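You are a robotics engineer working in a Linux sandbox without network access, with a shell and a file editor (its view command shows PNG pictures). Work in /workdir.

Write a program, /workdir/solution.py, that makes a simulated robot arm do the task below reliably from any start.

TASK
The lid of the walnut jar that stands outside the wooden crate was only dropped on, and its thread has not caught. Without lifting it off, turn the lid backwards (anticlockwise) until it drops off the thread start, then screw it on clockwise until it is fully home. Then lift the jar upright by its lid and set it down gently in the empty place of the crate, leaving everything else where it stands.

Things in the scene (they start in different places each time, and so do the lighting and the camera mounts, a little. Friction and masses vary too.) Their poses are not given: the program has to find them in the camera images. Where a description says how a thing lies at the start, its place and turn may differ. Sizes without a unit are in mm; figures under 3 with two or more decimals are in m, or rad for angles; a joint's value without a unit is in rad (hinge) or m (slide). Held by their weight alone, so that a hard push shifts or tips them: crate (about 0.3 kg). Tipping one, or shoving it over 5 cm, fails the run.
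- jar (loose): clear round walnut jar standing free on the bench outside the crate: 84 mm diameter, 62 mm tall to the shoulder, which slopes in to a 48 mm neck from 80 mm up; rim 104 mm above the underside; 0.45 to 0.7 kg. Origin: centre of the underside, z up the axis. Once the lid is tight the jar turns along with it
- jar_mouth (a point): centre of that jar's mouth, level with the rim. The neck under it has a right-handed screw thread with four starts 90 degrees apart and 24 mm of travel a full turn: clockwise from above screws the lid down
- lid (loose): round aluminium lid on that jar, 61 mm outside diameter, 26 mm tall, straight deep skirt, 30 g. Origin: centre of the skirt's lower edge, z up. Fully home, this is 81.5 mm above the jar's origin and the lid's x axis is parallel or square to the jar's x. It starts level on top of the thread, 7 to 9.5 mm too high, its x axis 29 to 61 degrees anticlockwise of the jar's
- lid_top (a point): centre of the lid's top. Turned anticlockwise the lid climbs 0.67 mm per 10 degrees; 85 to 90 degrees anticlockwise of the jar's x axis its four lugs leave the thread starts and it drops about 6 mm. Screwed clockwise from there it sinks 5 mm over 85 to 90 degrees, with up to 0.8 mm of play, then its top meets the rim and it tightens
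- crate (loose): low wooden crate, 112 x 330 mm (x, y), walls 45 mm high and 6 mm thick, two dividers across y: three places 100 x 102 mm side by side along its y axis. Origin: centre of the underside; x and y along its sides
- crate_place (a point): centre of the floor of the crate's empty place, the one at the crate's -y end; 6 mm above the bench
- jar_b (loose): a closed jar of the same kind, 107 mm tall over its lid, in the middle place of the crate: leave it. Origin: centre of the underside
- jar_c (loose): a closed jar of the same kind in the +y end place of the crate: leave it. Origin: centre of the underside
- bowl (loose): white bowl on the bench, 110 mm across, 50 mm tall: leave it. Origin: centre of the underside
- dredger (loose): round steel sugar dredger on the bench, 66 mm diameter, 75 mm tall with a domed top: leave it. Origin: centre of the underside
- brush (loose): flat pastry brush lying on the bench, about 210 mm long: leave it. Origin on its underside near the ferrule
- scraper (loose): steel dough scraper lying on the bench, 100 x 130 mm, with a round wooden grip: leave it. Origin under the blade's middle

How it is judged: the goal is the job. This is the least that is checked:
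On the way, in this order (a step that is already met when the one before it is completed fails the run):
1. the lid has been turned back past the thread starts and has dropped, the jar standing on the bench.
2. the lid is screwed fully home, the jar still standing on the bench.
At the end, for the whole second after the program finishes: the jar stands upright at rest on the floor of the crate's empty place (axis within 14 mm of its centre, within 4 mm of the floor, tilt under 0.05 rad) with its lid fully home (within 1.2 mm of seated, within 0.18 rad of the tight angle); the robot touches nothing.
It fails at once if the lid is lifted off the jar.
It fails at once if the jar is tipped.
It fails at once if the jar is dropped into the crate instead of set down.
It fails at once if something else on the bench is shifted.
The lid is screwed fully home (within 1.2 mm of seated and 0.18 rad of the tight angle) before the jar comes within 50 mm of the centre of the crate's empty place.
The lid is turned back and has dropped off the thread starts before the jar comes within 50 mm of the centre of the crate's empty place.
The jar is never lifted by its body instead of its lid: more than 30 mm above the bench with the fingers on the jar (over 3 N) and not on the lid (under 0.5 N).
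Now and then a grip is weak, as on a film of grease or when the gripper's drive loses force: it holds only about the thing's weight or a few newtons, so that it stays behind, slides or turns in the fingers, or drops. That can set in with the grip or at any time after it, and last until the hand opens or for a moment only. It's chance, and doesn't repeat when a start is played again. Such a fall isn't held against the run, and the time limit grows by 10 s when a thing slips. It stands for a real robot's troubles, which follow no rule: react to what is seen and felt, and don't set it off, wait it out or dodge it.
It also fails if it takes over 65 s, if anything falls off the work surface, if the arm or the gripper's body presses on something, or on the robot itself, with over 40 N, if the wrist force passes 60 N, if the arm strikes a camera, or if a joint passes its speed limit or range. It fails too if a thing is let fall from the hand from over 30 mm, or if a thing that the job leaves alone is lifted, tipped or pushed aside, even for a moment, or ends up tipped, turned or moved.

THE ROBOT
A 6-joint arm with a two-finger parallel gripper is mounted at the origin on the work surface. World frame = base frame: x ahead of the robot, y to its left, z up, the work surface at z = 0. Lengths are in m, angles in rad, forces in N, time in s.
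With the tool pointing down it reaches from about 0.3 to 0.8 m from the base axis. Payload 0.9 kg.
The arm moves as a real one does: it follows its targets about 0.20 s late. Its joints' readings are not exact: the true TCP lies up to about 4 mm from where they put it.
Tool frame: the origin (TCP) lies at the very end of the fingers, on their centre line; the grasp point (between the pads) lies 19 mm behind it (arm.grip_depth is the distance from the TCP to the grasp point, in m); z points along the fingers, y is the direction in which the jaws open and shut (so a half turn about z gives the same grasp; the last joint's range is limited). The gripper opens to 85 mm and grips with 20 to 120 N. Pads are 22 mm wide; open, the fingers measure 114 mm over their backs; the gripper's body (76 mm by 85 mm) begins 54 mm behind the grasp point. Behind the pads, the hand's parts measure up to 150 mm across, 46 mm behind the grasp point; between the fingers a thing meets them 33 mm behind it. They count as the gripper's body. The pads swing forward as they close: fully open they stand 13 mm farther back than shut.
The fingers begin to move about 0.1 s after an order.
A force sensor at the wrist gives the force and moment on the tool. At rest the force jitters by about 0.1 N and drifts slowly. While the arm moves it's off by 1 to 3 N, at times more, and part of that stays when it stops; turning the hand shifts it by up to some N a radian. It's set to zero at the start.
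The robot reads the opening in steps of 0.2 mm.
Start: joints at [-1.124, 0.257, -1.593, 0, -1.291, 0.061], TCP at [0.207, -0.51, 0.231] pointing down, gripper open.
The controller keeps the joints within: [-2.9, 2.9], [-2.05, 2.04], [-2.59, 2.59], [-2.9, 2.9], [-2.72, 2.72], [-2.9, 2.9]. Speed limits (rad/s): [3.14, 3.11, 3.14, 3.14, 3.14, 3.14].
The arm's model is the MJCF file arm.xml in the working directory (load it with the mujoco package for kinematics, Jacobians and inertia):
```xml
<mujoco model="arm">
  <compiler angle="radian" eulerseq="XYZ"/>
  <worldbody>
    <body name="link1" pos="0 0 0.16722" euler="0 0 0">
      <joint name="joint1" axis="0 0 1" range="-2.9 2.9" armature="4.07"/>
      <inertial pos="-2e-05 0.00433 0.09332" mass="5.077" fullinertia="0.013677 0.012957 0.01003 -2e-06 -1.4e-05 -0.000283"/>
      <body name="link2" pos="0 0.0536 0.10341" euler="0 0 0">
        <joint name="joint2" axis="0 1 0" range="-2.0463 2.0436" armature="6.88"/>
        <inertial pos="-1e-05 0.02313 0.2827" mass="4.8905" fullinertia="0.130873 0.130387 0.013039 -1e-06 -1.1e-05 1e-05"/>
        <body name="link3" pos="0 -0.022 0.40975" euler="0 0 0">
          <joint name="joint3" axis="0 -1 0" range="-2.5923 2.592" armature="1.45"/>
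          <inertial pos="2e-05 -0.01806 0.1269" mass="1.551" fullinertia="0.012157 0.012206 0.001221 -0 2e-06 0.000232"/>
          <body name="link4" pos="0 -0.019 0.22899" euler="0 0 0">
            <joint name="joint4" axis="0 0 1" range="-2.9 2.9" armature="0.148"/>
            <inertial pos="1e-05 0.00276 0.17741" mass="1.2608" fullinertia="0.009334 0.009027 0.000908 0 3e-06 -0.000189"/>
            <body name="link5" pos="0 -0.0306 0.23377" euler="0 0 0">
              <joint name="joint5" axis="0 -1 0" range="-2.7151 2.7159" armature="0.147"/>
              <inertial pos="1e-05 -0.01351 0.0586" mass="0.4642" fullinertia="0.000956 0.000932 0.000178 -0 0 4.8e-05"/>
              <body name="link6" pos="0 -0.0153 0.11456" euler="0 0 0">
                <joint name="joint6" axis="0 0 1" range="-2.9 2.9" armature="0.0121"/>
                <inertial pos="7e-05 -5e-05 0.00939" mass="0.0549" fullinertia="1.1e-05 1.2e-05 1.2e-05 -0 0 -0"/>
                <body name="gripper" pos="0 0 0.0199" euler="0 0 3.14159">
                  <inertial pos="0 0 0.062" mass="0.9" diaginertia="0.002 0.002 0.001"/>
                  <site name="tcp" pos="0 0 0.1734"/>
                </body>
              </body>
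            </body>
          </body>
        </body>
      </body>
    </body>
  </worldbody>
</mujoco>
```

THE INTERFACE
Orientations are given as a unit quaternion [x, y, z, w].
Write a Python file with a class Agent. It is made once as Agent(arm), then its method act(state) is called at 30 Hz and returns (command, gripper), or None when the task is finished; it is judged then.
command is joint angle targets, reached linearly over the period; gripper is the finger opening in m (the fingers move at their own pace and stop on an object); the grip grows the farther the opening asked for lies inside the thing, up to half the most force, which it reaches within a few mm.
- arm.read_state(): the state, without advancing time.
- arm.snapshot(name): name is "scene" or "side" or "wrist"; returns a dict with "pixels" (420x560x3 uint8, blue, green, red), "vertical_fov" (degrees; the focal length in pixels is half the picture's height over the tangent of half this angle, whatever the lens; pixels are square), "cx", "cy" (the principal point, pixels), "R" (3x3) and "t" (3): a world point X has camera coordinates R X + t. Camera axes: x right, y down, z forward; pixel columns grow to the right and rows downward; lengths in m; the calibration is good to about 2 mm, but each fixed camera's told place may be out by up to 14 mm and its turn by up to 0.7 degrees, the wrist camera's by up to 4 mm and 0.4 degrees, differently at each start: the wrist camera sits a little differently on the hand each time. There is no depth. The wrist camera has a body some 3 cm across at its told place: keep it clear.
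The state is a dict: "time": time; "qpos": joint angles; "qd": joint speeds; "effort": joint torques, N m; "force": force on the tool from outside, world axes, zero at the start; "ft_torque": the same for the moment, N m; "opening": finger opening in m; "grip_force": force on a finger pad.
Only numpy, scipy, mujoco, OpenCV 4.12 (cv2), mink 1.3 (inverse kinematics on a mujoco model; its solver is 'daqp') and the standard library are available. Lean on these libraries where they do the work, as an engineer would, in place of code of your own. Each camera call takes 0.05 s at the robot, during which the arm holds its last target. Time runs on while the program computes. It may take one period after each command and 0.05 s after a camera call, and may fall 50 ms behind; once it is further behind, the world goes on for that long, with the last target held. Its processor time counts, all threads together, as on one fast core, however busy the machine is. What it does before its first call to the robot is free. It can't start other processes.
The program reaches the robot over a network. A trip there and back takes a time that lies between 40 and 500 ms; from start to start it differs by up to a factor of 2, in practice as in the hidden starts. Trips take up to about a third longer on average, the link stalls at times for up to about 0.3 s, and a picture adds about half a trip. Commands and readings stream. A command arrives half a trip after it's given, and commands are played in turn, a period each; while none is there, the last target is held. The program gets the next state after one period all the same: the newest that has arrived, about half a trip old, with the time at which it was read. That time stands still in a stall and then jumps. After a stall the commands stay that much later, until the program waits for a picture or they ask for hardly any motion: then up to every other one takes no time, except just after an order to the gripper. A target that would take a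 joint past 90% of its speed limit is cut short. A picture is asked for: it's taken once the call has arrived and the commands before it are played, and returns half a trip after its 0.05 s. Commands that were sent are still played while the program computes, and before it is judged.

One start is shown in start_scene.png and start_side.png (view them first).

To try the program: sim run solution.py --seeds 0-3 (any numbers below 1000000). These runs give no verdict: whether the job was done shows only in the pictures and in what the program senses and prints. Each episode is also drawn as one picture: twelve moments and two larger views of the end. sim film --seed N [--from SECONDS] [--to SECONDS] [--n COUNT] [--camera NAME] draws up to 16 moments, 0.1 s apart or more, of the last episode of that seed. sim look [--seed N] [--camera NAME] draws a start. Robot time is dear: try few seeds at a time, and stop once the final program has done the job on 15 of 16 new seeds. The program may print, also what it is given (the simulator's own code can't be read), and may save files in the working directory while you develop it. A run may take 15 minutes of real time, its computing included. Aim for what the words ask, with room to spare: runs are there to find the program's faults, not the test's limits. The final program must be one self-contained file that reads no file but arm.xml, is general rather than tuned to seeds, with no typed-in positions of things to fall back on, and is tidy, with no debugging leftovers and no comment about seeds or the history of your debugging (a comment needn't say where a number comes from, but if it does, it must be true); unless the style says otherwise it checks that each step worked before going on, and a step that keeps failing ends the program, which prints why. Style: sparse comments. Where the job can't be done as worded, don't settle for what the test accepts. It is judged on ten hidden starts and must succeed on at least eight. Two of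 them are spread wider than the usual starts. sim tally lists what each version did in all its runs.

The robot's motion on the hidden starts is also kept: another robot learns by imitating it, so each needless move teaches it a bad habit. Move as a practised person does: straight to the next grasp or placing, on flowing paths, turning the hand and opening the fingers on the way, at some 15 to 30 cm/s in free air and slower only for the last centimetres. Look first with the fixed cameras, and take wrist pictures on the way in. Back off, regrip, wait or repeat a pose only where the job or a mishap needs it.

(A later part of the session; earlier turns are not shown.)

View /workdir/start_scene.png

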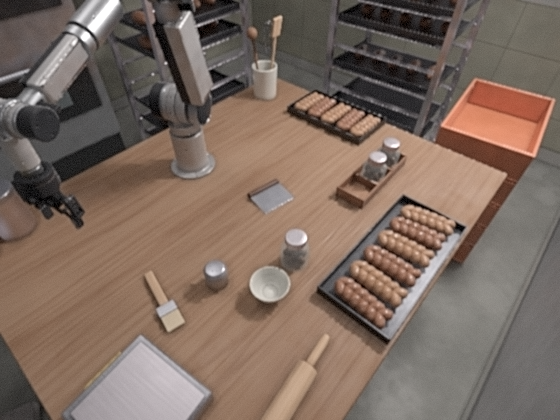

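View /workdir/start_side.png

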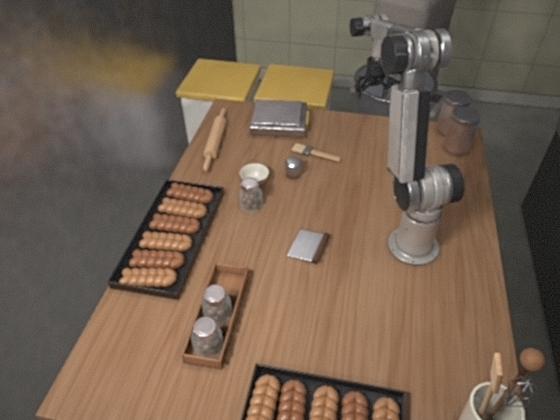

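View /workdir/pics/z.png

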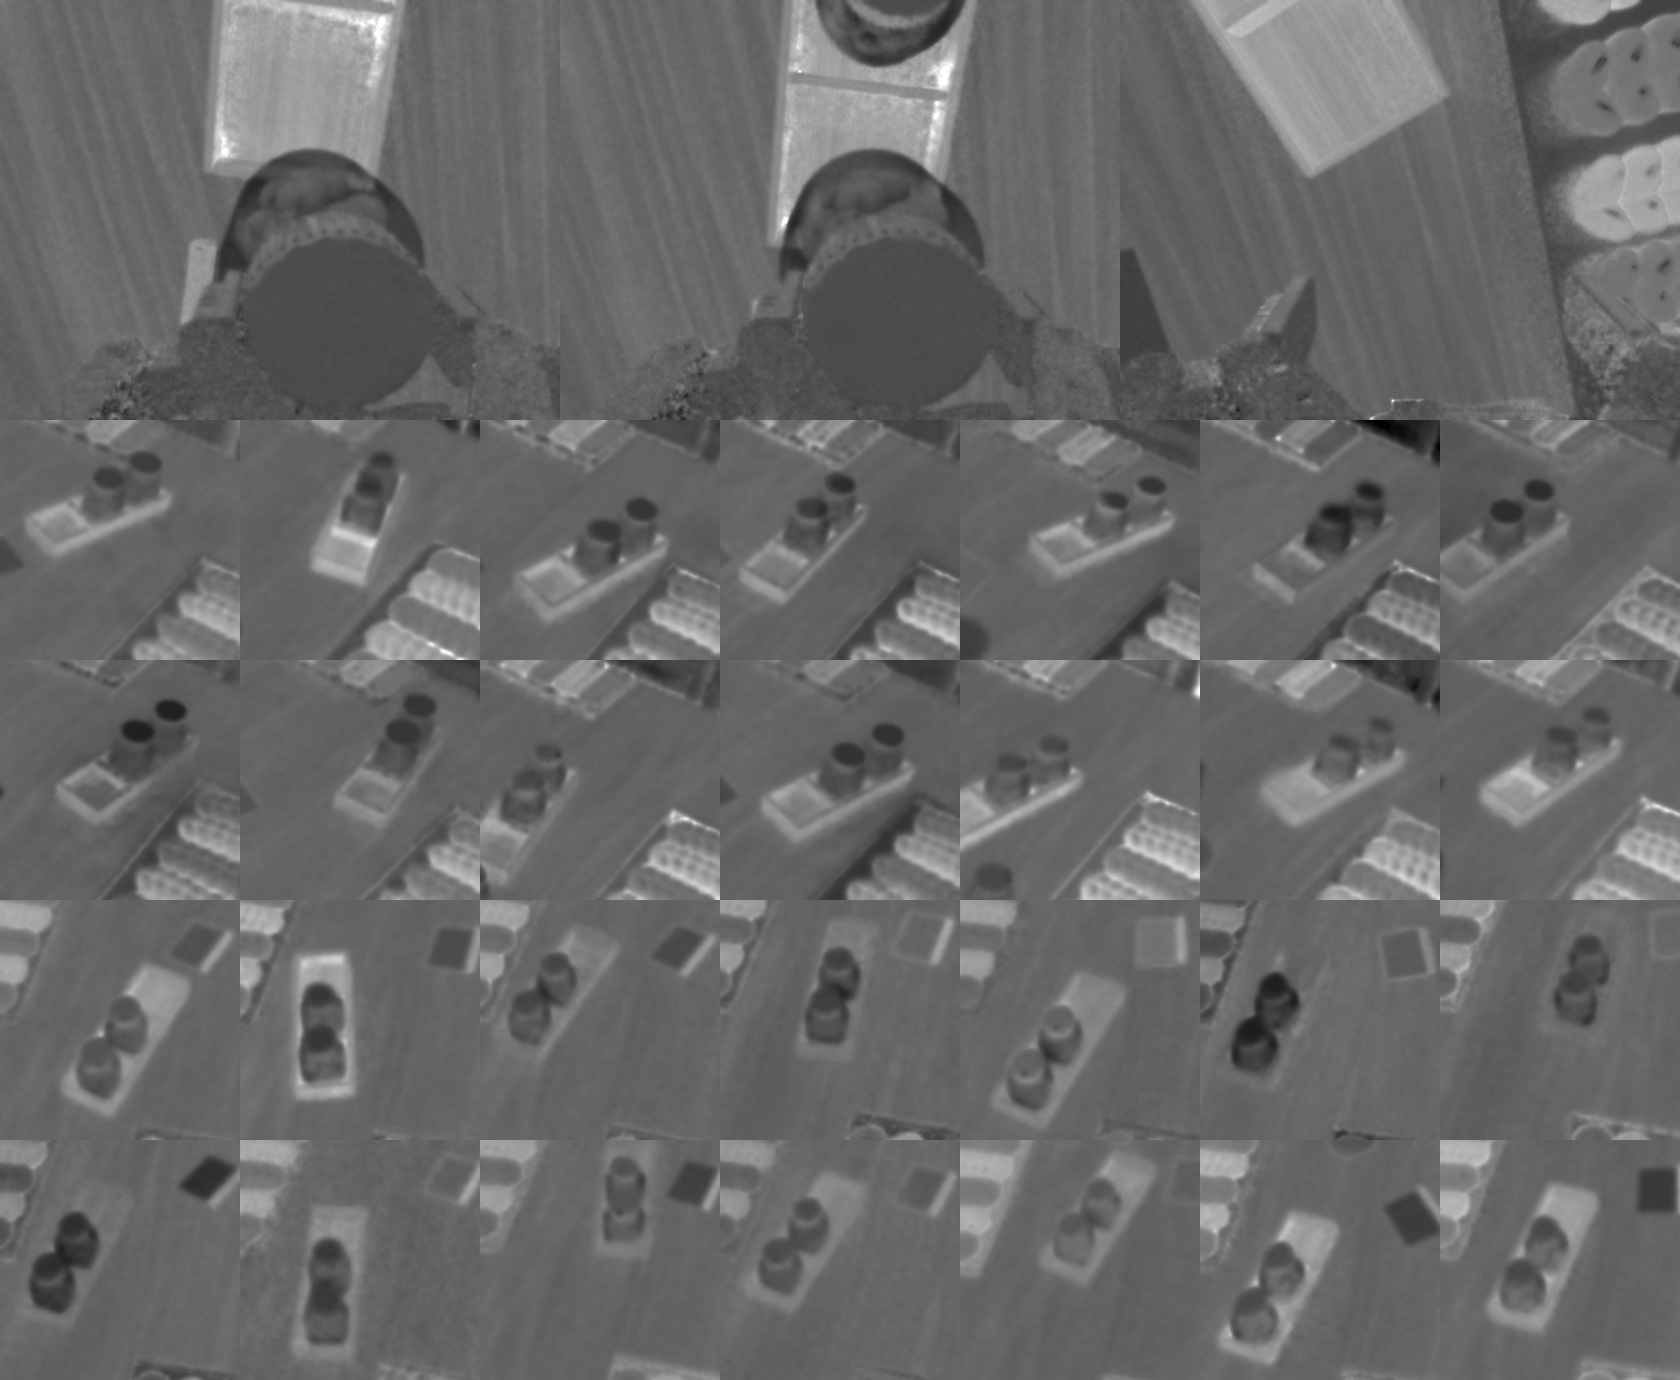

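```bash
cd /workdir; cat > solution.py <<'E'
"""Turn a jar's loose lid back until it drops, screw it home, and stand the jar in the crate."""
import cv2
import mink
import mujoco
import numpy as np
from scipy import ndimage

cv2.setNumThreads(1)

DT = 1 / 30
UP = np.array([0, 0, 1.0])

LID_RADIUS, LID_HEIGHT = 0.0305, 0.026
RING_RADIUS = 0.02233  # thin ring embossed in the lid's top
LOOSE_TOP, HOME_TOP = 0.116, 0.1075
PITCH = 0.024 / (2 * np.pi)
CRATE_FLOOR, CRATE_RIM, PLACE_STEP = 0.006, 0.045, 0.108
FREE_JAR = [(0.004, 0.041), (0.062, 0.042), (LOOSE_TOP, LID_RADIUS)]  # (height, radius)
CRATED_JAR = [(CRATE_RIM, 0.040), (0.068, 0.042), (HOME_TOP + CRATE_FLOOR, LID_RADIUS)]

OPEN, SHUT = 0.085, 0.050
LOOK_HEIGHT = 0.165
CARRY_LIFT = 0.092  # clears the dredger, the tallest loose thing
WRIST_LIMIT = 2.8
JOINT_STIFFNESS = np.array([3200, 1300, 390])  # joints 2, 3 and 5
JOINT_FRICTION = np.array([10, 4.2, 0.9])
PITCH_JOINTS = [1, 2, 4]
ATTEMPTS = 5


class Failure(Exception):
    """The job cannot go on."""


class Mishap(Exception):
    """A step did not work, and a fresh grip may mend it."""


def heading(angle):
    return np.array([np.cos(angle), np.sin(angle)])


def bearing(vector):
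    return np.arctan2(vector[1], vector[0])


def wrap(angle):
    return (angle + np.pi) % (2 * np.pi) - np.pi


def grid(*axes):
    return np.stack(np.meshgrid(*axes, indexing="ij"), -1)


def maximise(score, start, stages):
    """Coarse-to-fine grid search in three variables; a stage is (half widths, points per axis)."""
    best = np.array(start, float)
    for spans, counts in stages:
        axes = [np.linspace(-s, s, n) for s, n in np.broadcast(np.ones(3) * spans, counts)]
        trials = best + grid(*axes).reshape(-1, 3)
        scores = score(trials)
        best = trials[scores.argmax()]
    return best, scores.max()


class View:
    """A picture with its camera's pose."""

    def __init__(self, shot):
        self.pixels = shot["pixels"].astype("f4")
        self.smooth = cv2.GaussianBlur(self.pixels, (0, 0), 0.8)
        self.R = np.array(shot["R"])
        self.eye = -self.R.T @ shot["t"]
        self.focal = len(self.pixels) / 2 / np.tan(np.radians(shot["vertical_fov"]) / 2)
        self.centre = np.array([shot["cx"], shot["cy"]])

    def sample(self, image, points):
        """Values of an image at an (m, n, 3) array of world points; zero outside the picture."""
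        local = (points - self.eye).astype("f4") @ self.R.T.astype("f4")
        uv = local[..., :2] / local[..., 2:] * self.focal + self.centre
        return cv2.remap(image, uv.astype("f4"), None, cv2.INTER_LINEAR)

    def greyness(self):
        """0 where the colour is as warm as the wood around, 1 on glass, steel and china."""
        warmth = (self.smooth[..., 2] - self.smooth[..., 0]) / (self.smooth.sum(2) + 15)
        small = cv2.resize(np.clip(warmth * 600, 0, 255).astype("u1"), None, fx=0.25, fy=0.25,
                           interpolation=cv2.INTER_AREA)
        wood = cv2.resize(cv2.medianBlur(small, 31), warmth.shape[::-1]).astype("f4") / 600
        return np.clip((0.85 - warmth / np.maximum(wood, 0.06)) / 0.35, 0, 1)


def silhouette_score(view, grey, places, rings):
    """How well a jar's outline at each place parts grey from wood, without being white inside."""
    base = np.c_[places, np.zeros(len(places))][:, None]
    sight = base + 0.06 * UP - view.eye
    across = np.cross(sight, UP)
    upward = np.cross(across, sight)
    angle = np.linspace(0, 2 * np.pi, 20, endpoint=False)[:, None]
    normal = sum(weight * axis / np.linalg.norm(axis, axis=-1, keepdims=True)
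                 for weight, axis in ((np.cos(angle), across), (np.sin(angle), upward)))
    level = np.linalg.norm(normal[..., :2], axis=-1, keepdims=True)
    z, r = np.array(rings).T
    ring = np.argmax(normal[..., 2:] * z + level * r, -1)[..., None]
    edge = base + np.concatenate([normal[..., :2] / level * r[ring], z[ring]], -1)
    outline = view.sample(grey, edge - 0.009 * normal) * (1 - view.sample(grey, edge + 0.006 * normal))
    core = view.sample(grey, (edge + edge.mean(1, keepdims=True)) / 2)
    body = view.sample(view.smooth[..., 0], base + 0.045 * UP + 0.018 * normal).mean(1)
    around = view.sample(view.smooth[..., 2], edge + 0.012 * normal).mean(1) + 1
    return outline.mean(1) * core.mean(1) * np.clip(2.6 - 2 * body / around, 0, 1)


def find_jars(views, rings):
    """The likeliest jars within reach as (score, xy), best first; the views may disagree a little."""
    places = grid(np.arange(0, 0.85, 0.007), np.arange(-0.85, 0.85, 0.007))
    reachable = np.abs(np.linalg.norm(places, axis=-1) - 0.59) < 0.32
    necks = np.dstack([places, np.full(reachable.shape, 0.085)])
    total = np.ones(reachable.shape)
    for view in views:
        grey = view.greyness()
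        likely = reachable & (view.sample(grey, necks) > 0.4)
        score = np.zeros(reachable.shape)
        score[likely] = silhouette_score(view, grey, places[likely], rings)
        total *= ndimage.maximum_filter(score, 5) ** (1 / len(views))
    total = ndimage.uniform_filter(total, 3)
    found = []
    for _ in range(6):
        peak = np.unravel_index(total.argmax(), total.shape)
        found.append((total[peak], places[peak]))
        total[np.linalg.norm(places - places[peak], axis=-1) < 0.07] = 0
    return found


def fit_crate(view, guess, reach, turns, clear, length, step):
    """Match the crate's rim near guess = (x, y of the empty place, bearing of the long axis).

    Only pixels marked in clear count. Returns the pose and the mean edge strength along the rim.
    """
    log = np.log(view.smooth + 8)
    image = np.dstack([log[..., 1], 4 * (log[..., 2] - 1.8 * log[..., 1] + 0.8 * log[..., 0]), clear])
    half, margin = round(0.056 / step), round(reach / step)
    xs = np.arange(-half, half + 1) * step
    ys = np.arange(-round(0.057 / step), round(length / step) + 1) * step
    sides, ends = np.zeros((2, len(xs), len(ys)), "f4")
    for x in (-0.056, -0.050, 0.050, 0.056):
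        sides[np.abs(xs - x).argmin()] = 1
    for y in (np.arange(4)[:, None] * PLACE_STEP + [-0.057, -0.051]).ravel():
        if y < length + step:
            ends[:, np.abs(ys - y).argmin()] = 1
    cells = grid(*[a[0] + np.arange(-margin, len(a) + margin) * step for a in (xs, ys)])
    run = round(0.02 / step) | 1
    best = (-1, guess)
    for turn in turns:
        angle = guess[2] + turn
        axes = np.array([heading(angle - np.pi / 2), heading(angle)])
        plan = view.sample(image, np.dstack([guess[:2] + cells @ axes, np.full(cells.shape[:2], CRATE_RIM)]))
        seen = cv2.erode((plan[..., 2] > 0.99).astype("f4"), np.ones((3, 3), "u1"))
        score = 0
        for lines, order, box in ((sides, (0, 1), (run, 1)), (ends, (1, 0), (1, run))):
            slope = cv2.Sobel(plan[..., :2], -1, *order, ksize=1)
            slope = cv2.blur(slope * seen[..., None], box)
            edges = np.sqrt(np.minimum(np.hypot(slope[..., 0], slope[..., 1]), 0.25))
            score = score + cv2.matchTemplate(edges, lines, cv2.TM_CCORR)
        peak = np.unravel_index(score.argmax(), score.shape)
        contrast = (score[peak] - np.median(score)) / (sides.sum() + ends.sum())
        if score[peak] > best[0]:
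            best = (score[peak], np.r_[guess[:2] + (np.array(peak) - margin) * step @ axes, angle], contrast)
    return best[1:]


def survey(views):
    """Rough place of the free jar and pose of the crate from the fixed cameras."""
    crated = find_jars(views, CRATED_JAR)
    pairs = [(sa * sb, a, b) for i, (sa, a) in enumerate(crated) for sb, b in crated[:i]
             if abs(np.linalg.norm(a - b) - PLACE_STEP) < 0.035]
    clear = [(view.greyness() < 0.5).astype("f4") for view in views]
    fits = []
    for weight, a, b in sorted(pairs, key=lambda pair: -pair[0])[:2]:
        for angle in (bearing(a - b), bearing(b - a)):
            guess = np.r_[(a + b) / 2 - 1.5 * PLACE_STEP * heading(angle), angle]
            poses, contrasts = zip(*[fit_crate(view, guess, 0.05, np.linspace(-0.24, 0.24, 9), mask, 0.273, 0.003)
                                     for view, mask in zip(views, clear)])
            fits.append((weight * sum(contrasts), np.mean(poses, 0)))
    if not fits:
        raise Failure("the crate with its two jars is not to be seen")
    crate = max(fits, key=lambda fit: fit[0])[1]
    return find_free_jar(views, crate), crate


def near_crated_jar(xy, crate):
    return any(np.linalg.norm(xy - crate[:2] - k * PLACE_STEP * heading(crate[2])) < 0.07 for k in (1, 2))


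def find_free_jar(views, crate):
    for score, xy in find_jars(views, FREE_JAR):
        if score > 0.3 and not near_crated_jar(xy, crate):
            return xy
    raise Failure("no upright jar is to be seen outside the crate")


def fit_pads(view, hand):
    """How far the open pads appear from their true place, in tool axes: the camera mount's error."""
    image = np.log(view.smooth[..., 2] + 12)
    edges = []
    for side in (-1, 1):
        y = side * 0.0427
        edges.append((np.linspace([-0.005, y, -0.014], [0.006, y, -0.014], 8), [0, -side, 0]))
        edges.append((np.linspace([0.009, y + side * 0.0005, -0.014], [0.009, y + side * 0.004, -0.014], 5), [1, 0, 0]))

    def score(shifts):
        total = 0
        for points, outward in edges:
            world = (points + shifts[:, None]) @ hand[:3, :3].T + hand[:3, 3]
            offset = 0.0004 * hand[:3, :3] @ outward
            contrast = (view.sample(image, world + offset) - view.sample(image, world - offset)).mean(1)
            total = total + np.sign(contrast) * np.sqrt(np.abs(contrast))
        return total

    return maximise(score, np.zeros(3), [(0.007, 29), (0.0006, 9), (0.0002, 5)])


def fit_lid(view, guess, reach):
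    """Centre of a level lid's top near guess, or None. The ring's apparent size gives the height."""
    rim = np.c_[heading(np.linspace(0, 2 * np.pi, 60, endpoint=False)).T, np.zeros(60)]
    log = np.log(view.smooth + 10)
    metal = log[..., 0] - 0.5 * log[..., 2]
    bright = np.log(view.pixels.mean(2) + 10)
    ridge = np.minimum(np.abs(cv2.GaussianBlur(bright, (0, 0), 0.7) - cv2.medianBlur(bright, 5)) / 0.04, 1)

    def circle(image, trials, radius):
        centres = np.c_[trials[:, :2], np.full(len(trials), guess[2])]
        return view.sample(image, centres[:, None] + radius * trials[:, 2, None, None] * rim)

    def outline(trials):
        contrast = circle(metal, trials, LID_RADIUS - 0.002) - circle(metal, trials, LID_RADIUS + 0.002)
        return np.clip(contrast, -0.05, 0.15).mean(1)

    def ring(trials):
        return circle(ridge, trials, RING_RADIUS).mean(1)

    rough, _ = maximise(outline, [*guess[:2], 1], [((reach, reach, 0.05), (int(reach / 0.001) + 1,) * 2 + (3,)),
                                                   ((0.0015, 0.0015, 0.04), 5)])
    fine, match = maximise(ring, rough, [((0.0021, 0.0021, 0.06), (15, 15, 11)), ((0.0003, 0.0003, 0.012), 7)])
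    if match < 0.55:
        return None
    return view.eye + (np.r_[fine[:2], guess[2]] - view.eye) / fine[2]


class Kinematics:
    """Poses are (x, y, z, yaw) of the TCP, the tool pointing straight down."""

    def __init__(self):
        model = mujoco.MjModel.from_xml_path("arm.xml")
        self.target, self.actual = mink.Configuration(model), mink.Configuration(model)
        self.task = mink.FrameTask("tcp", "site", position_cost=1.0, orientation_cost=1.0)

    def frame(self, q):
        self.actual.update(q)
        return self.actual.get_transform_frame_to_world("tcp", "site").as_matrix()

    def pose(self, q):
        frame = self.frame(q)
        return np.r_[frame[:3, 3], bearing(frame[:, 0])]

    def joints(self, pose):
        c, s = heading(pose[3])
        frame = np.array([[c, s, 0, pose[0]], [s, -c, 0, pose[1]], [0, 0, -1, pose[2]], [0, 0, 0, 1]])
        self.task.set_target(mink.SE3.from_matrix(frame))
        for _ in range(3):
            self.target.integrate_inplace(mink.solve_ik(self.target, [self.task], 1.0, "daqp", damping=1e-8), 1.0)
        return self.target.q

    def rising_slack(self, state):
        """Offsets of the joint targets that take up the joints' friction for a slow rise."""
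        self.actual.update(state["qpos"])
        rise = np.linalg.solve(self.actual.get_frame_jacobian("tcp", "site"), [0, 0, -1, 0, 0, 0])
        mujoco.mj_forward(self.actual.model, self.actual.data)
        held = (state["effort"] - self.actual.data.qfrc_bias)[PITCH_JOINTS]
        slack = np.zeros(6)
        slack[PITCH_JOINTS] = (JOINT_FRICTION * np.clip(rise[PITCH_JOINTS] / 0.3, -1, 1) - held) / JOINT_STIFFNESS
        return slack


class Agent:
    """The steps are generators that yield once per control period."""

    def __init__(self, arm):
        self.arm = arm
        self.kinematics = Kinematics()
        self.script = self.run()
        self.target = None
        self.legs = []
        self.slack = np.zeros(6)
        self.opening = OPEN
        self.force_zero = 0.0
        self.mount_error = np.zeros(3)
        self.dropped = False

    def act(self, state):
        self.state = state
        self.pose = self.kinematics.pose(state["qpos"])
        if self.target is None:
            self.target = self.pose.copy()
            self.kinematics.target.update(state["qpos"])
        self.pose[3] = self.target[3] + wrap(self.pose[3] - self.target[3])
        self.press = state["force"][2] - self.force_zero
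        try:
            next(self.script)
        except StopIteration:
            return None
        except Failure as reason:
            print(f"Stopped: {reason}.")
            return None
        self.legs = [leg for leg in self.legs if len(leg)]
        for leg in self.legs:
            self.target += leg.pop(0)
        return self.kinematics.joints(self.target) + self.slack, self.opening

    def run(self):
        jar, self.crate = survey(self.fixed_views())
        self.calibrate_wrist()
        self.lid = np.r_[jar, LOOSE_TOP]
        yield from self.reach()
        self.loose_top = self.lid[2]
        for _ in range(ATTEMPTS):
            try:
                yield from self.grasp()
                if not self.dropped:
                    yield from self.turn_back()
                yield from self.screw_home()
                yield from self.carry()
                yield from self.set_down()
                print("Done: the closed jar stands in the crate.")
                return
            except Mishap as mishap:
                print(f"At {self.state['time']:.1f} s {mishap}.")
                yield from self.recover()
        raise Failure(f"no success in {ATTEMPTS} grips")

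    # Motion

    def goal(self):
        return self.target + sum(sum(leg) for leg in self.legs)

    def glide(self, seconds, xy=None, z=None, yaw=None, delay=0.0):
        """Add a smooth leg to those under way, so that they blend."""
        start = self.goal()
        end = np.r_[start[:2] if xy is None else xy, start[2] if z is None else z, start[3] if yaw is None else yaw]
        u = np.r_[np.zeros(round(delay / DT)), np.linspace(0, 1, round(seconds / DT) + 1)]
        self.legs.append(list(np.diff(u * u * (3 - 2 * u))[:, None] * (end - start)))

    def travel_time(self, xy, yaw):
        start = self.goal()
        return 0.35 + max(np.linalg.norm(xy - start[:2]) / 0.24, abs(yaw - start[3]) / 1.3)

    def finish(self, early=0.0):
        while any(len(leg) > early / DT for leg in self.legs):
            yield

    def until(self, condition, seconds):
        for _ in range(round(seconds / DT)):
            if condition():
                return True
            yield
        return False

    def settled(self, tolerance):
        return np.linalg.norm(self.pose[:3] - self.goal()[:3]) < tolerance

    def wrist_room(self, direction):
        """Angle by which the hand can still turn anticlockwise (1) or clockwise (-1)."""
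        return WRIST_LIMIT + direction * self.kinematics.target.q[5]

    # Seeing

    def fixed_views(self):
        return [View(self.arm.snapshot(name)) for name in ("scene", "side")]

    def calibrate_wrist(self):
        view = View(self.arm.snapshot("wrist"))
        hand = self.kinematics.frame(self.state["qpos"])
        self.mount_error, match = fit_pads(view, hand)
        if match < 1.5:
            raise Failure("the wrist camera does not show the fingers")
        self.camera_turn = view.R @ hand[:3, :3]
        self.camera_place = hand[:3, :3].T @ (view.eye - hand[:3, 3])

    def wrist_view(self):
        """A wrist picture, corrected for the mount's error, and the TCP's place when it was taken."""
        view = View(self.arm.snapshot("wrist"))
        axes = view.R.T @ self.camera_turn
        tcp = view.eye - axes @ self.camera_place
        view.eye -= axes @ self.mount_error
        return view, tcp

    def lid_in_hand(self, view, tcp):
        lid = fit_lid(view, tcp + self.hold * UP, 0.006)
        if lid is None:
            raise Mishap("the lid was not seen level between the fingers")
        return lid - tcp

    # Steps

    def grip_yaw(self):
        """A yaw that leaves the wrist room for the turns still to come."""
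        if self.dropped and self.wrist_room(-1) > 2.6:
            return self.goal()[3]
        return bearing(self.lid) + 1.0

    def reach(self):
        yaw = self.grip_yaw()
        self.glide(self.travel_time(self.lid[:2], yaw), self.lid[:2], LOOK_HEIGHT, yaw)
        yield from self.finish(early=0.1)
        for reach in (0.036, 0.07):
            lid = fit_lid(self.wrist_view()[0], self.lid, reach)
            if lid is not None and not near_crated_jar(lid[:2], self.crate):
                self.lid = lid
                return
            yield from self.until(lambda: self.settled(0.001), 0.6)
        raise Failure("the wrist camera finds no level lid where the jar should be")

    def grasp(self):
        self.hold = LID_HEIGHT / 2 + self.arm.grip_depth
        z = self.lid[2] - self.hold
        shift = np.linalg.norm(self.lid[:2] - self.goal()[:2])
        self.glide(0.35 + shift / 0.2, xy=self.lid[:2])
        self.glide(0.35 + abs(self.goal()[2] - z) / 0.15, z=z, delay=max(0, shift - 0.02) / 0.2)
        yield from self.finish()
        yield from self.until(lambda: self.settled(0.0025), 1.0)
        self.opening = SHUT
        free = []
        for _ in range(45):
            if self.state["grip_force"] > 25:
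                break
            if self.state["opening"] > 0.066:
                free.append(self.state["force"][2])
                self.rest = self.state
            yield
        if self.state["grip_force"] <= 25 or abs(self.state["opening"] - 2 * LID_RADIUS) > 0.004:
            raise Mishap("the fingers did not close firmly on the lid")
        self.force_zero = np.mean(free[-4:])
        yield
        self.hold = self.lid[2] - self.pose[2]

    def turn_back(self):
        """Turn anticlockwise, riding lightly on the thread, until it falls away; then follow it down."""
        start = self.pose[3]
        self.slack = self.kinematics.rising_slack(self.rest)
        self.target[2] -= 0.0008
        rate, unloaded = 0.0, 0
        while unloaded < 3 and self.wrist_room(1) > 0.1:
            rate = min(rate + 4 * DT, 0.7)
            lift = 0.0003 * np.clip(self.press - 5, -5, 3) * (self.pose[3] - start > 0.05)
            self.target[2:] += np.array([PITCH * rate + lift, rate]) * DT
            yield
            unloaded = unloaded + 1 if self.press < 1 and self.pose[3] - start > 0.35 else 0
        crest = self.pose[2]
        self.slack = np.zeros(6)
        self.glide(0.15, yaw=self.target[3] + 0.04)
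        self.glide(0.4, z=crest - 0.005)
        yield from self.finish()
        while self.press < 8:
            if self.target[2] < crest - 0.012:
                raise Mishap("the fingers slid down the lid")
            self.target[2] -= 0.006 * DT
            yield
        self.target[2] = self.pose[2] - 0.0012
        if abs(self.lid_in_hand(*self.wrist_view())[2] - self.hold) > 0.002:
            raise Mishap("the lid slid in the fingers")
        yield
        if crest - self.pose[2] < 0.003:
            raise Mishap("the lid did not drop")
        self.dropped = True

    def screw_home(self):
        """Turn clockwise down the thread until the lid, pressed lightly, sinks no farther."""
        rate, still = 0.0, self.pose
        lowest = self.loose_top - 0.0095 - self.hold
        while still[3] - self.pose[3] < 0.4:
            if self.wrist_room(-1) < 0.1 or self.pose[2] < lowest - 0.003:
                raise Mishap("the lid slipped while it was being screwed on")
            rate = min(rate + 4 * DT, 0.9)
            sink = PITCH * rate * (self.target[2] > lowest + 0.001) - 0.0005 * np.clip(self.press - 4, -4, 8)
            self.target[2:] -= np.array([max(sink, 0), rate]) * DT
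            yield
            if still[2] - self.pose[2] > 0.0004 or self.press < 1.5:
                still = self.pose
        self.glide(0.15, yaw=self.target[3] - 0.05)
        self.home_top = self.pose[2] + self.hold
        if self.loose_top - self.home_top < 0.006:
            raise Mishap("the lid stopped short of home")

    def holding(self, steps):
        for _ in steps:
            if self.state["opening"] < 2 * LID_RADIUS - 0.005:
                raise Mishap("the jar slipped out of the fingers")
            self.lid = np.r_[self.pose[:2], self.home_top]
            yield

    def carry(self):
        """Lift the jar and bring it near the crate, the wrist camera ahead to find the empty place."""
        course = bearing(self.crate[:2] - self.target[:2])
        lookout = self.crate[:2] - 0.085 * heading(course)
        yaw = course - 0.5
        self.glide(0.8, z=self.home_top - self.hold + CARRY_LIFT, delay=0.1)
        self.glide(self.travel_time(lookout, yaw), xy=lookout, yaw=yaw, delay=0.6)
        yield from self.holding(self.finish(early=0.2))
        view, tcp = self.wrist_view()
        self.offset = self.lid_in_hand(view, tcp)
        yield
        clear = self.clear_of_hand(view, tcp)
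        crate, _ = fit_crate(view, self.crate, 0.04, np.linspace(-0.18, 0.18, 9), clear, 0.12, 0.0015)
        yield
        crate, contrast = fit_crate(view, crate, 0.012, np.linspace(-0.03, 0.03, 5), clear, 0.12, 0.001)
        if contrast < 0.05:
            raise Failure("the wrist camera does not find the crate")
        self.crate = crate

    def clear_of_hand(self, view, tcp):
        clear = np.ones(view.pixels.shape[:2], "f4")
        rim = np.c_[heading(np.linspace(0, 2 * np.pi, 24)).T, np.zeros(24)]
        points = np.concatenate([tcp + self.offset + (z - HOME_TOP) * UP + 0.044 * rim for z in (0, 0.062)])
        local = (np.r_[points, [tcp]] - view.eye) @ view.R.T
        uv = (local[:, :2] / local[:, 2:] * view.focal + view.centre).astype("i4")
        cv2.fillConvexPoly(clear, cv2.convexHull(uv), 0)
        clear[uv[-1, 1]:] = 0
        return clear

    def set_down(self):
        floor = self.home_top + CRATE_FLOOR - self.offset[2]
        self.glide(0.8, xy=self.crate[:2] - self.offset[:2])
        self.glide(1.1, z=floor + 0.002, delay=0.45)
        yield from self.holding(self.finish())
        yield from self.holding(self.touch_down(floor))
        if abs(self.pose[2] - floor) > 0.015:
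            raise Failure("the jar does not reach the crate's floor")
        self.target[2] = self.pose[2]
        self.opening = OPEN
        yield from self.until(lambda: self.state["opening"] > 0.068, 1.0)
        self.glide(0.7, z=self.pose[2] + 0.06)
        yield from self.finish()
        self.lid = np.r_[self.crate[:2], self.home_top + CRATE_FLOOR]
        lid = fit_lid(self.wrist_view()[0], self.lid, 0.016)
        if lid is None or np.linalg.norm(lid[:2] - self.lid[:2]) > 0.012 or abs(lid[2] - self.lid[2]) > 0.005:
            raise Mishap("the jar was not seen standing in its place")

    def touch_down(self, floor):
        while self.press < -1 or self.pose[2] > floor + 0.012:
            if self.target[2] < floor - 0.012:
                raise Failure("the jar does not meet the crate's floor")
            self.target[2] -= 0.008 * DT
            yield

    def recover(self):
        """Let go, and look for the lid from above."""
        self.legs, self.slack, self.opening = [], np.zeros(6), OPEN
        yield from self.until(lambda: self.state["opening"] > 0.075, 1.0)
        self.glide(0.5, z=max(self.target[2], LOOK_HEIGHT))
        yield from self.finish(early=0.2)
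        yield from self.reach()
E
cat > dev/t6.py <<'E'
import sys,pickle,time; sys.path.insert(0,'.')
from solution import *
np.set_printoptions(precision=3,suppress=True,linewidth=200)
def draw(v,im,c,k,col=(0,255,0)):
    ax=np.array([heading(c[2]-np.pi/2),heading(c[2])])
    for r in ([[-.056,-.057],[.056,-.057],[.056,.273],[-.056,.273]],[[-.05,-.051],[.05,-.051],[.05,.051],[-.05,.051]]):
        P=(np.c_[c[:2]+np.array(r)@ax,[.045]*4]-v.eye)@v.R.T; uv=(P[:,:2]/P[:,2:]*v.focal+v.centre+.5)*k-.5
        cv2.polylines(im,[(uv*16).astype('i4')],True,col,1,cv2.LINE_AA,4)
if __name__=='__main__':
  out=[]
  for s in range(18):
    d=pickle.load(open(f'data/s{s}.pkl','rb')); t=time.process_time(); V=[View(d[n]) for n in('scene','side')]
    j,c=survey(V); t=time.process_time()-t; k=Kinematics(); t1=time.process_time(); p=fit_pads(View(d['wrist']),k.frame(d['state']['qpos']))
    print(s,j,c,'%.2f'%t,p[0]*1e3,p[1],'%.2f'%(time.process_time()-t1))
    for v,(y,x) in zip(V,((110,280),(220,160))):
        im=v.pixels.astype('u1'); draw(v,im,c,1); out.append(im[y:y+170,x:x+170])
  cv2.imwrite('pics/z.png',cv2.resize(np.vstack([np.hstack(out[i:i+6]) for i in range(0,36,6)]),None,fx=1.4,fy=1.4))
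E
python dev/t6.py
```

View /workdir/pics/z.png

```text
0 [ 0.476 -0.115] [0.432 0.261 1.276] 0.47 [-3.5  1.8 -1.5] 3.1268663 0.14
1 [ 0.651 -0.241] [0.6   0.203 1.842] 0.42 [-2.95 -2.15 -1.1 ] 3.3357139 0.12
2 [ 0.595 -0.248] [0.574 0.166 1.336] 0.40 [-4.05  1.15 -0.4 ] 3.2123308 0.11
3 [ 0.574 -0.304] [0.522 0.148 1.616] 0.39 [-1.    0.65 -2.3 ] 3.405986 0.11
4 [ 0.637 -0.178] [0.49  0.299 1.318] 0.32 [-0.5   0.65  2.65] 2.9647996 0.11
5 [ 0.427 -0.136] [0.576 0.206 1.46 ] 0.42 [1.75 1.65 0.8 ] 3.2995467 0.11
6 [ 0.56  -0.178] [0.46  0.111 1.511] 0.29 [-1.5   1.85 -3.35] 3.7786956 0.11
7 [ 0.518 -0.22 ] [0.559 0.228 1.396] 0.40 [-1.25 -0.6  -1.6 ] 3.3721855 0.12
8 [ 0.609 -0.409] [0.592 0.241 1.789] 0.31 [-2.35 -0.8  -1.45] 3.2960734 0.15
9 [ 0.546 -0.073] [0.504 0.07  1.771] 0.48 [-1.2   2.2  -1.75] 3.0337534 0.11
10 [ 0.434 -0.129] [0.561 0.198 1.364] 0.29 [-3.65 -2.    1.3 ] 3.3515222 0.11
11 [ 0.644 -0.08 ] [0.477 0.057 1.309] 0.39 [-4.35  1.75  0.45] 3.4814415 0.11
12 [ 0.56  -0.206] [0.556 0.264 1.386] 0.52 [ 0.1   0.35 -3.1 ] 3.3894203 0.15
13 [ 0.539 -0.164] [0.515 0.217 1.426] 0.45 [-1.25  2.65 -2.55] 3.1167042 0.13
14 [ 0.434 -0.185] [0.559 0.219 1.805] 0.40 [-3.    1.55 -1.1 ] 2.861198 0.11
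15 [ 0.567 -0.164] [0.511 0.101 1.328] 0.43 [-0.65 -3.   -3.  ] 3.0540106 0.14
16 [ 0.546 -0.241] [0.576 0.236 1.486] 0.48 [-3.35  0.   -2.65] 2.7842317 0.14
17 [ 0.364 -0.304] [0.55  0.179 1.508] 0.37 [ 1.    0.   -3.35] 3.7177613 0.11
```

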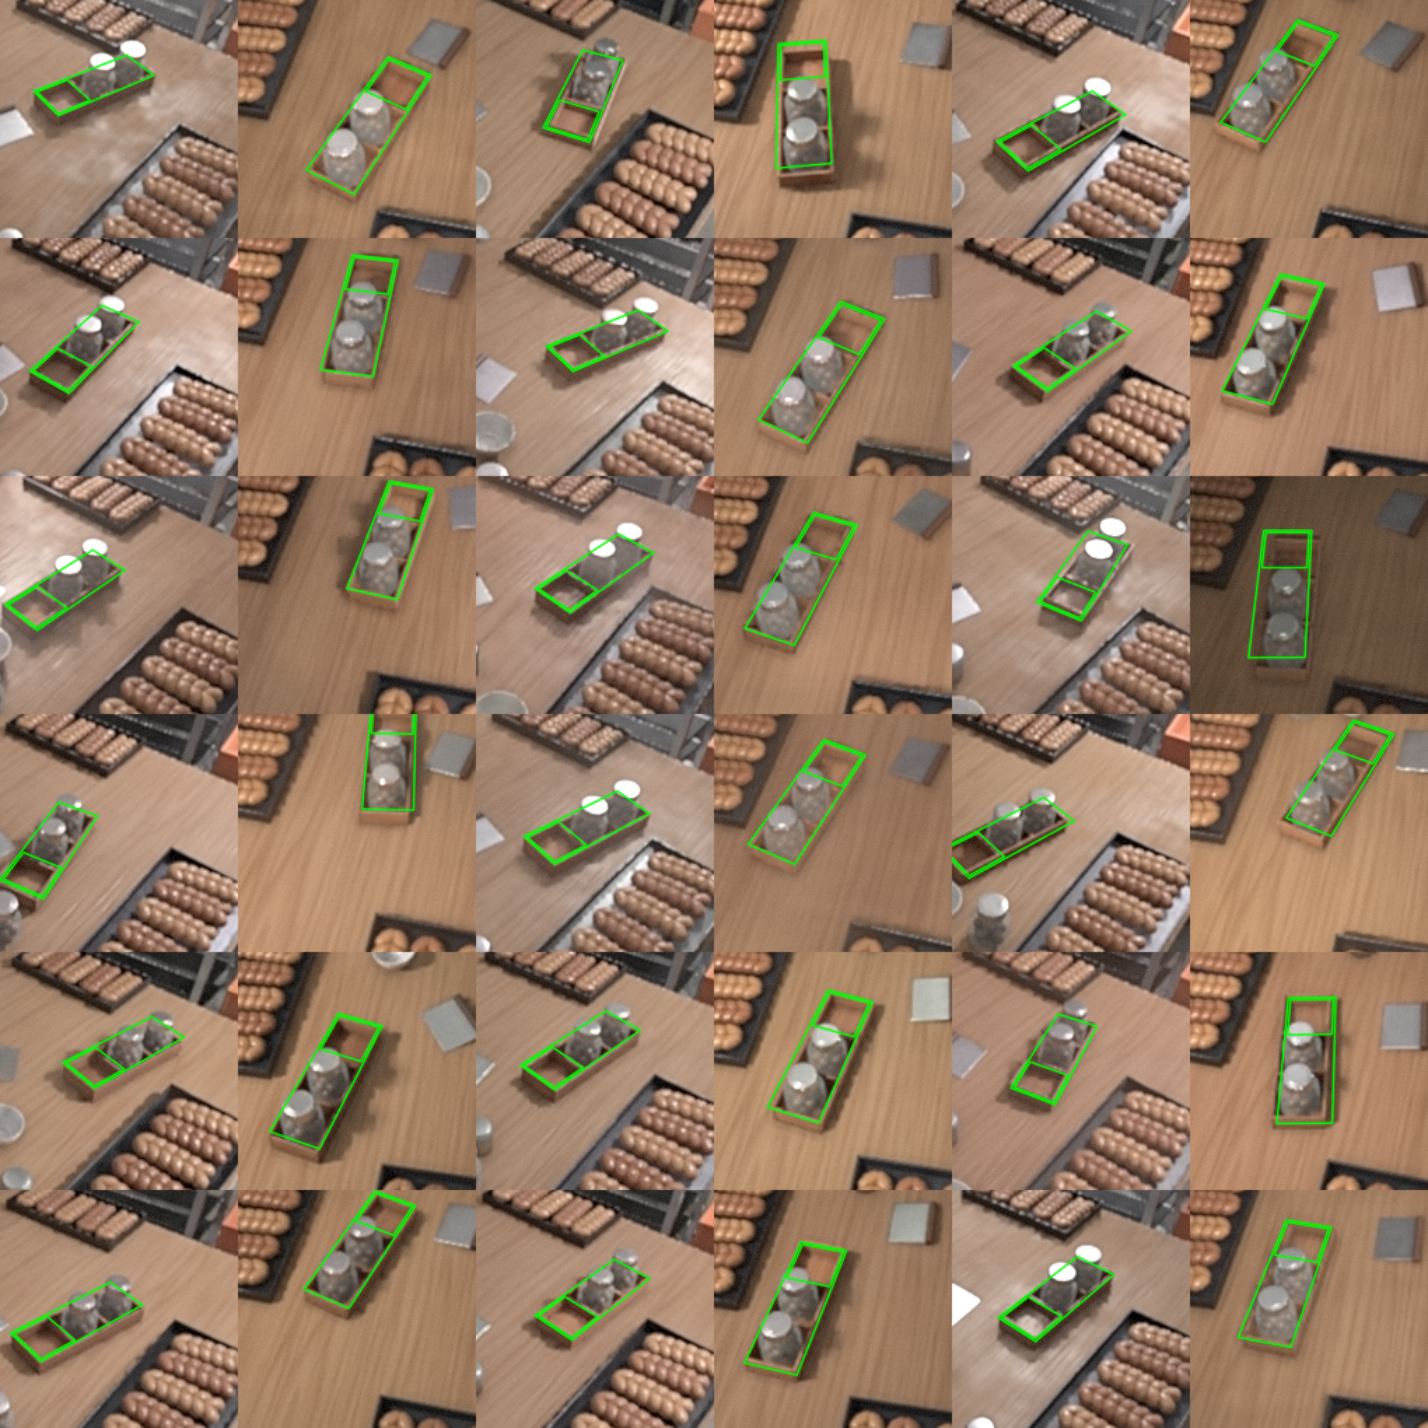

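```bash
cd /workdir; cat > dev/wrapd.py <<'E'
import sys,pickle,time; sys.path.insert(0,'/workdir')
import solution as S, numpy as np
np.set_printoptions(precision=4,suppress=True,linewidth=200)
class Arm:
    def __init__(s,arm,ag): s.a=arm; s.ag=ag; s.grip_depth=arm.grip_depth
    def read_state(s): return s.a.read_state()
    def snapshot(s,n):
        c=s.a.snapshot(n); c['i']=len(s.ag.log); s.ag.shots.append(c); return c
CUR=[]
def spy(name):
    f=getattr(S,name)
    def g(*a,**k):
        r=f(*a,**k); ag=CUR[0]; ag.fits.append((name,len(ag.shots)-1,a[0].eye.copy(),[x for x in a[1:] if np.size(x)<100],r)); return r
    setattr(S,name,g)
for n in('fit_lid','fit_crate'): spy(n)
class Agent(S.Agent):
    def __init__(s,arm):
        s.log=[]; s.shots=[]; s.fits=[]; s.marks=[]; CUR[:]=[s]; super().__init__(Arm(arm,s))
        for n in ('reach','grasp','turn_back','screw_home','carry','set_down','recover'):
            def mk(n,f):
                def g(*a,**k):
                    s.marks.append((n,len(s.log),s.state['time'])); return (yield from f(*a,**k))
                return g
            setattr(s,n,mk(n,getattr(s,n)))
    def act(s,st):
        try: r=super().act(st)
        except Exception:
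            import traceback; traceback.print_exc(file=sys.stdout); r=None
        s.log.append((st,s.target.copy(),s.opening,s.pose.copy(),s.press,s.slack.copy()))
        if r is None:
            print(' '.join('%s@%d/%.1f'%m for m in s.marks))
            print({k:np.round(getattr(s,k),4) for k in('loose_top','home_top','hold','offset','crate') if hasattr(s,k)})
            fn='/workdir/data/e_%d.pkl'%(time.time()*1e6%1e12); pickle.dump((s.log,s.shots,s.fits,s.marks),open(fn,'wb')); print(fn)
        return r
E
cat > dev/t7.py <<'E'
import sys; sys.path[:0]=['.','dev']
from t6 import *
out=[]
for n,ids,g,li in(('e2_0',(7,8,9,10),[.432,.261,1.276],3),('e1_1',(8,9),[.6,.203,1.842],5)):
    S=pickle.load(open(f'data/{n}.pkl','rb'))[1]
    t=time.process_time(); print(fit_lid(View(S[li]),np.array([.476,-.115,.116] if li==3 else [.651,-.241,.116]),.036),time.process_time()-t)
    for i in ids:
        v=View(S[i]); clear=np.ones((420,560),'f4'); clear[270:]=0
        if li==3: cv2.circle(clear,(325,252),108,0,-1)
        t=time.process_time()
        c,k0=fit_crate(v,np.array(g),.04,np.linspace(-.18,.18,9),clear,.12,.0015); c,k=fit_crate(v,c,.012,np.linspace(-.03,.03,5),clear,.12,.001)
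        print(c,k0,k,time.process_time()-t); im=v.pixels.astype('u1'); draw(v,im,c,1); out.append(im)
cv2.imwrite('pics/z.png',np.vstack([np.hstack(out[:3]),np.hstack(out[3:])]))
E
python dev/t7.py
```

View /workdir/pics/z.png

```text
[ 0.489 -0.135  0.116] 0.09519007899999987
[0.438 0.238 1.276] 0.13486189 0.07312412 0.07368317500000021
[0.441 0.244 1.291] 0.16391057 0.114119396 0.07100446900000001
[0.447 0.267 1.276] 0.1576873 0.07499153 0.06768504100000006
[0.446 0.278 1.291] 0.14034763 0.0785108 0.06546535100000006
[ 0.642 -0.228  0.113] 0.04437342000000011
[0.595 0.221 1.842] 0.11829588 0.077461556 0.06779329499999998
[0.591 0.222 1.842] 0.13390377 0.113743186 0.07173756800000008
```

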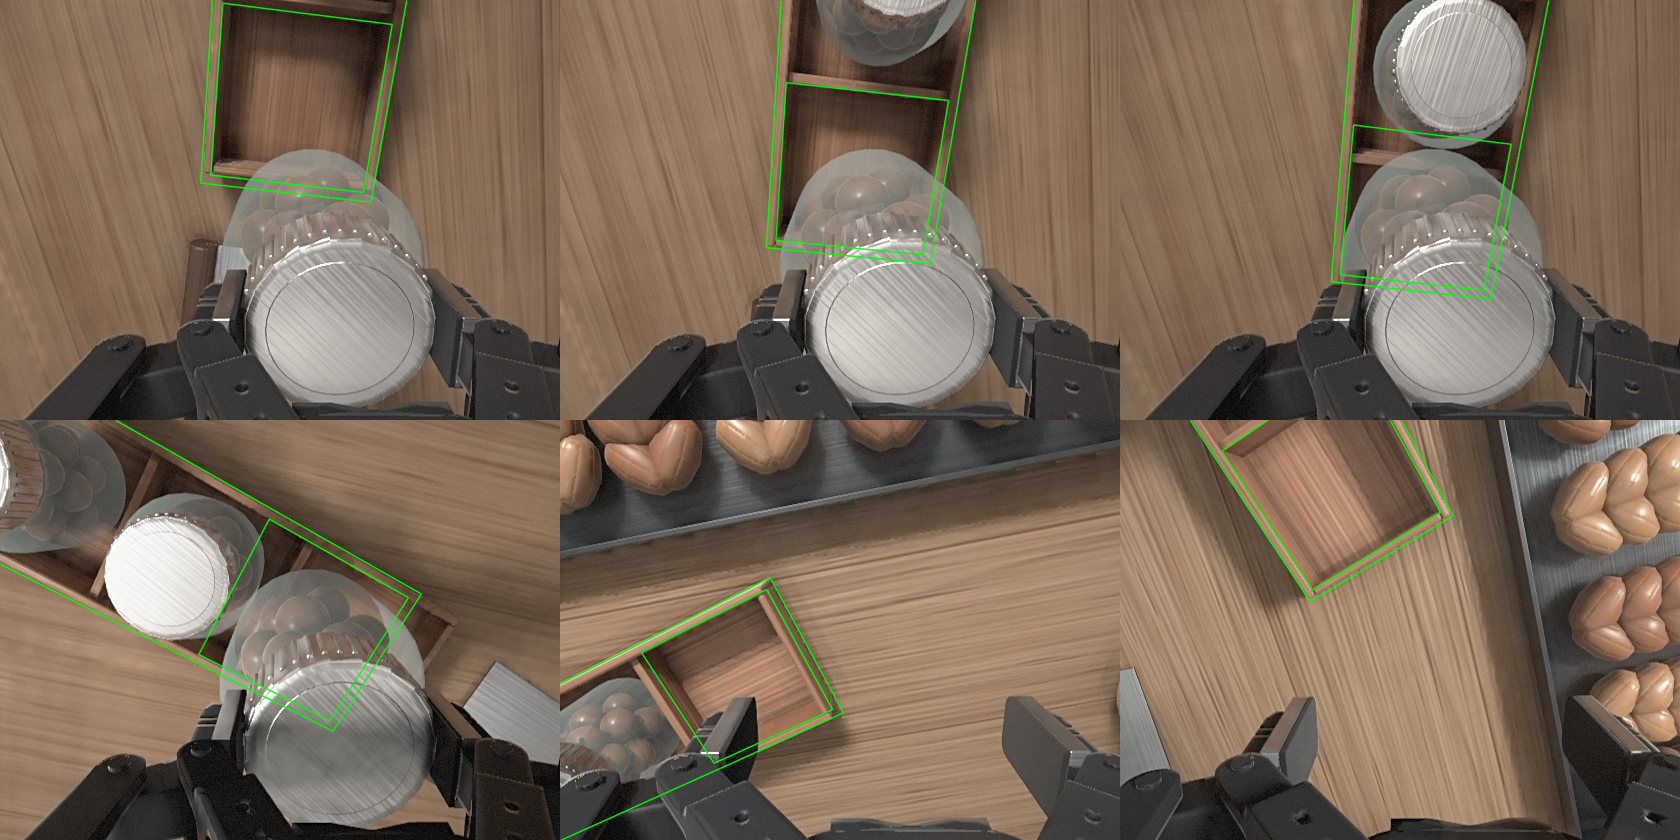

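```bash
cd /workdir; cat > dev/t8.py <<'E'
import sys; sys.path[:0]=['.','dev']
from t6 import *
out=[]
for n,ids,g,b in(('e2_0',(7,8),[.441,.244,1.29],[-3.5,1.8,-1.5]),('e1_0',(8,10),[.441,.244,1.29],[-3.5,1.8,-1.5]),('e1_1',(8,9,10),[.591,.222,1.842],[-2.95,-2.15,-1.1])):
    S=pickle.load(open(f'data/{n}.pkl','rb'))[1]; k=Kinematics()
    for i in ids:
        v=View(S[i]); v.eye-=k.frame(S[i]['st']['qpos'])[:3,:3]@b*1e-3
        ax=np.array([heading(g[2]-np.pi/2),heading(g[2])]); C=grid(np.arange(.09,-.09,-.0004),np.arange(-.08,.08,.0004))[...,::-1]
        im=v.sample(v.pixels,np.dstack([g[:2]+C@ax,np.full(C.shape[:2],.045)])); im=cv2.convertScaleAbs(im,alpha=1.3)
        for x in (-56,-50,50,56): im[::12,int((x+80)/.4)]=(0,255,0)
        for y in (-57,-51,51,57): im[int((90-y)/.4),::12]=(0,255,0)
        out.append(im)
out.append(im*0)
cv2.imwrite('pics/z.png',np.vstack([np.hstack(out[:4]),np.hstack(out[4:])]))
E
python dev/t8.py
```

View /workdir/pics/z.png

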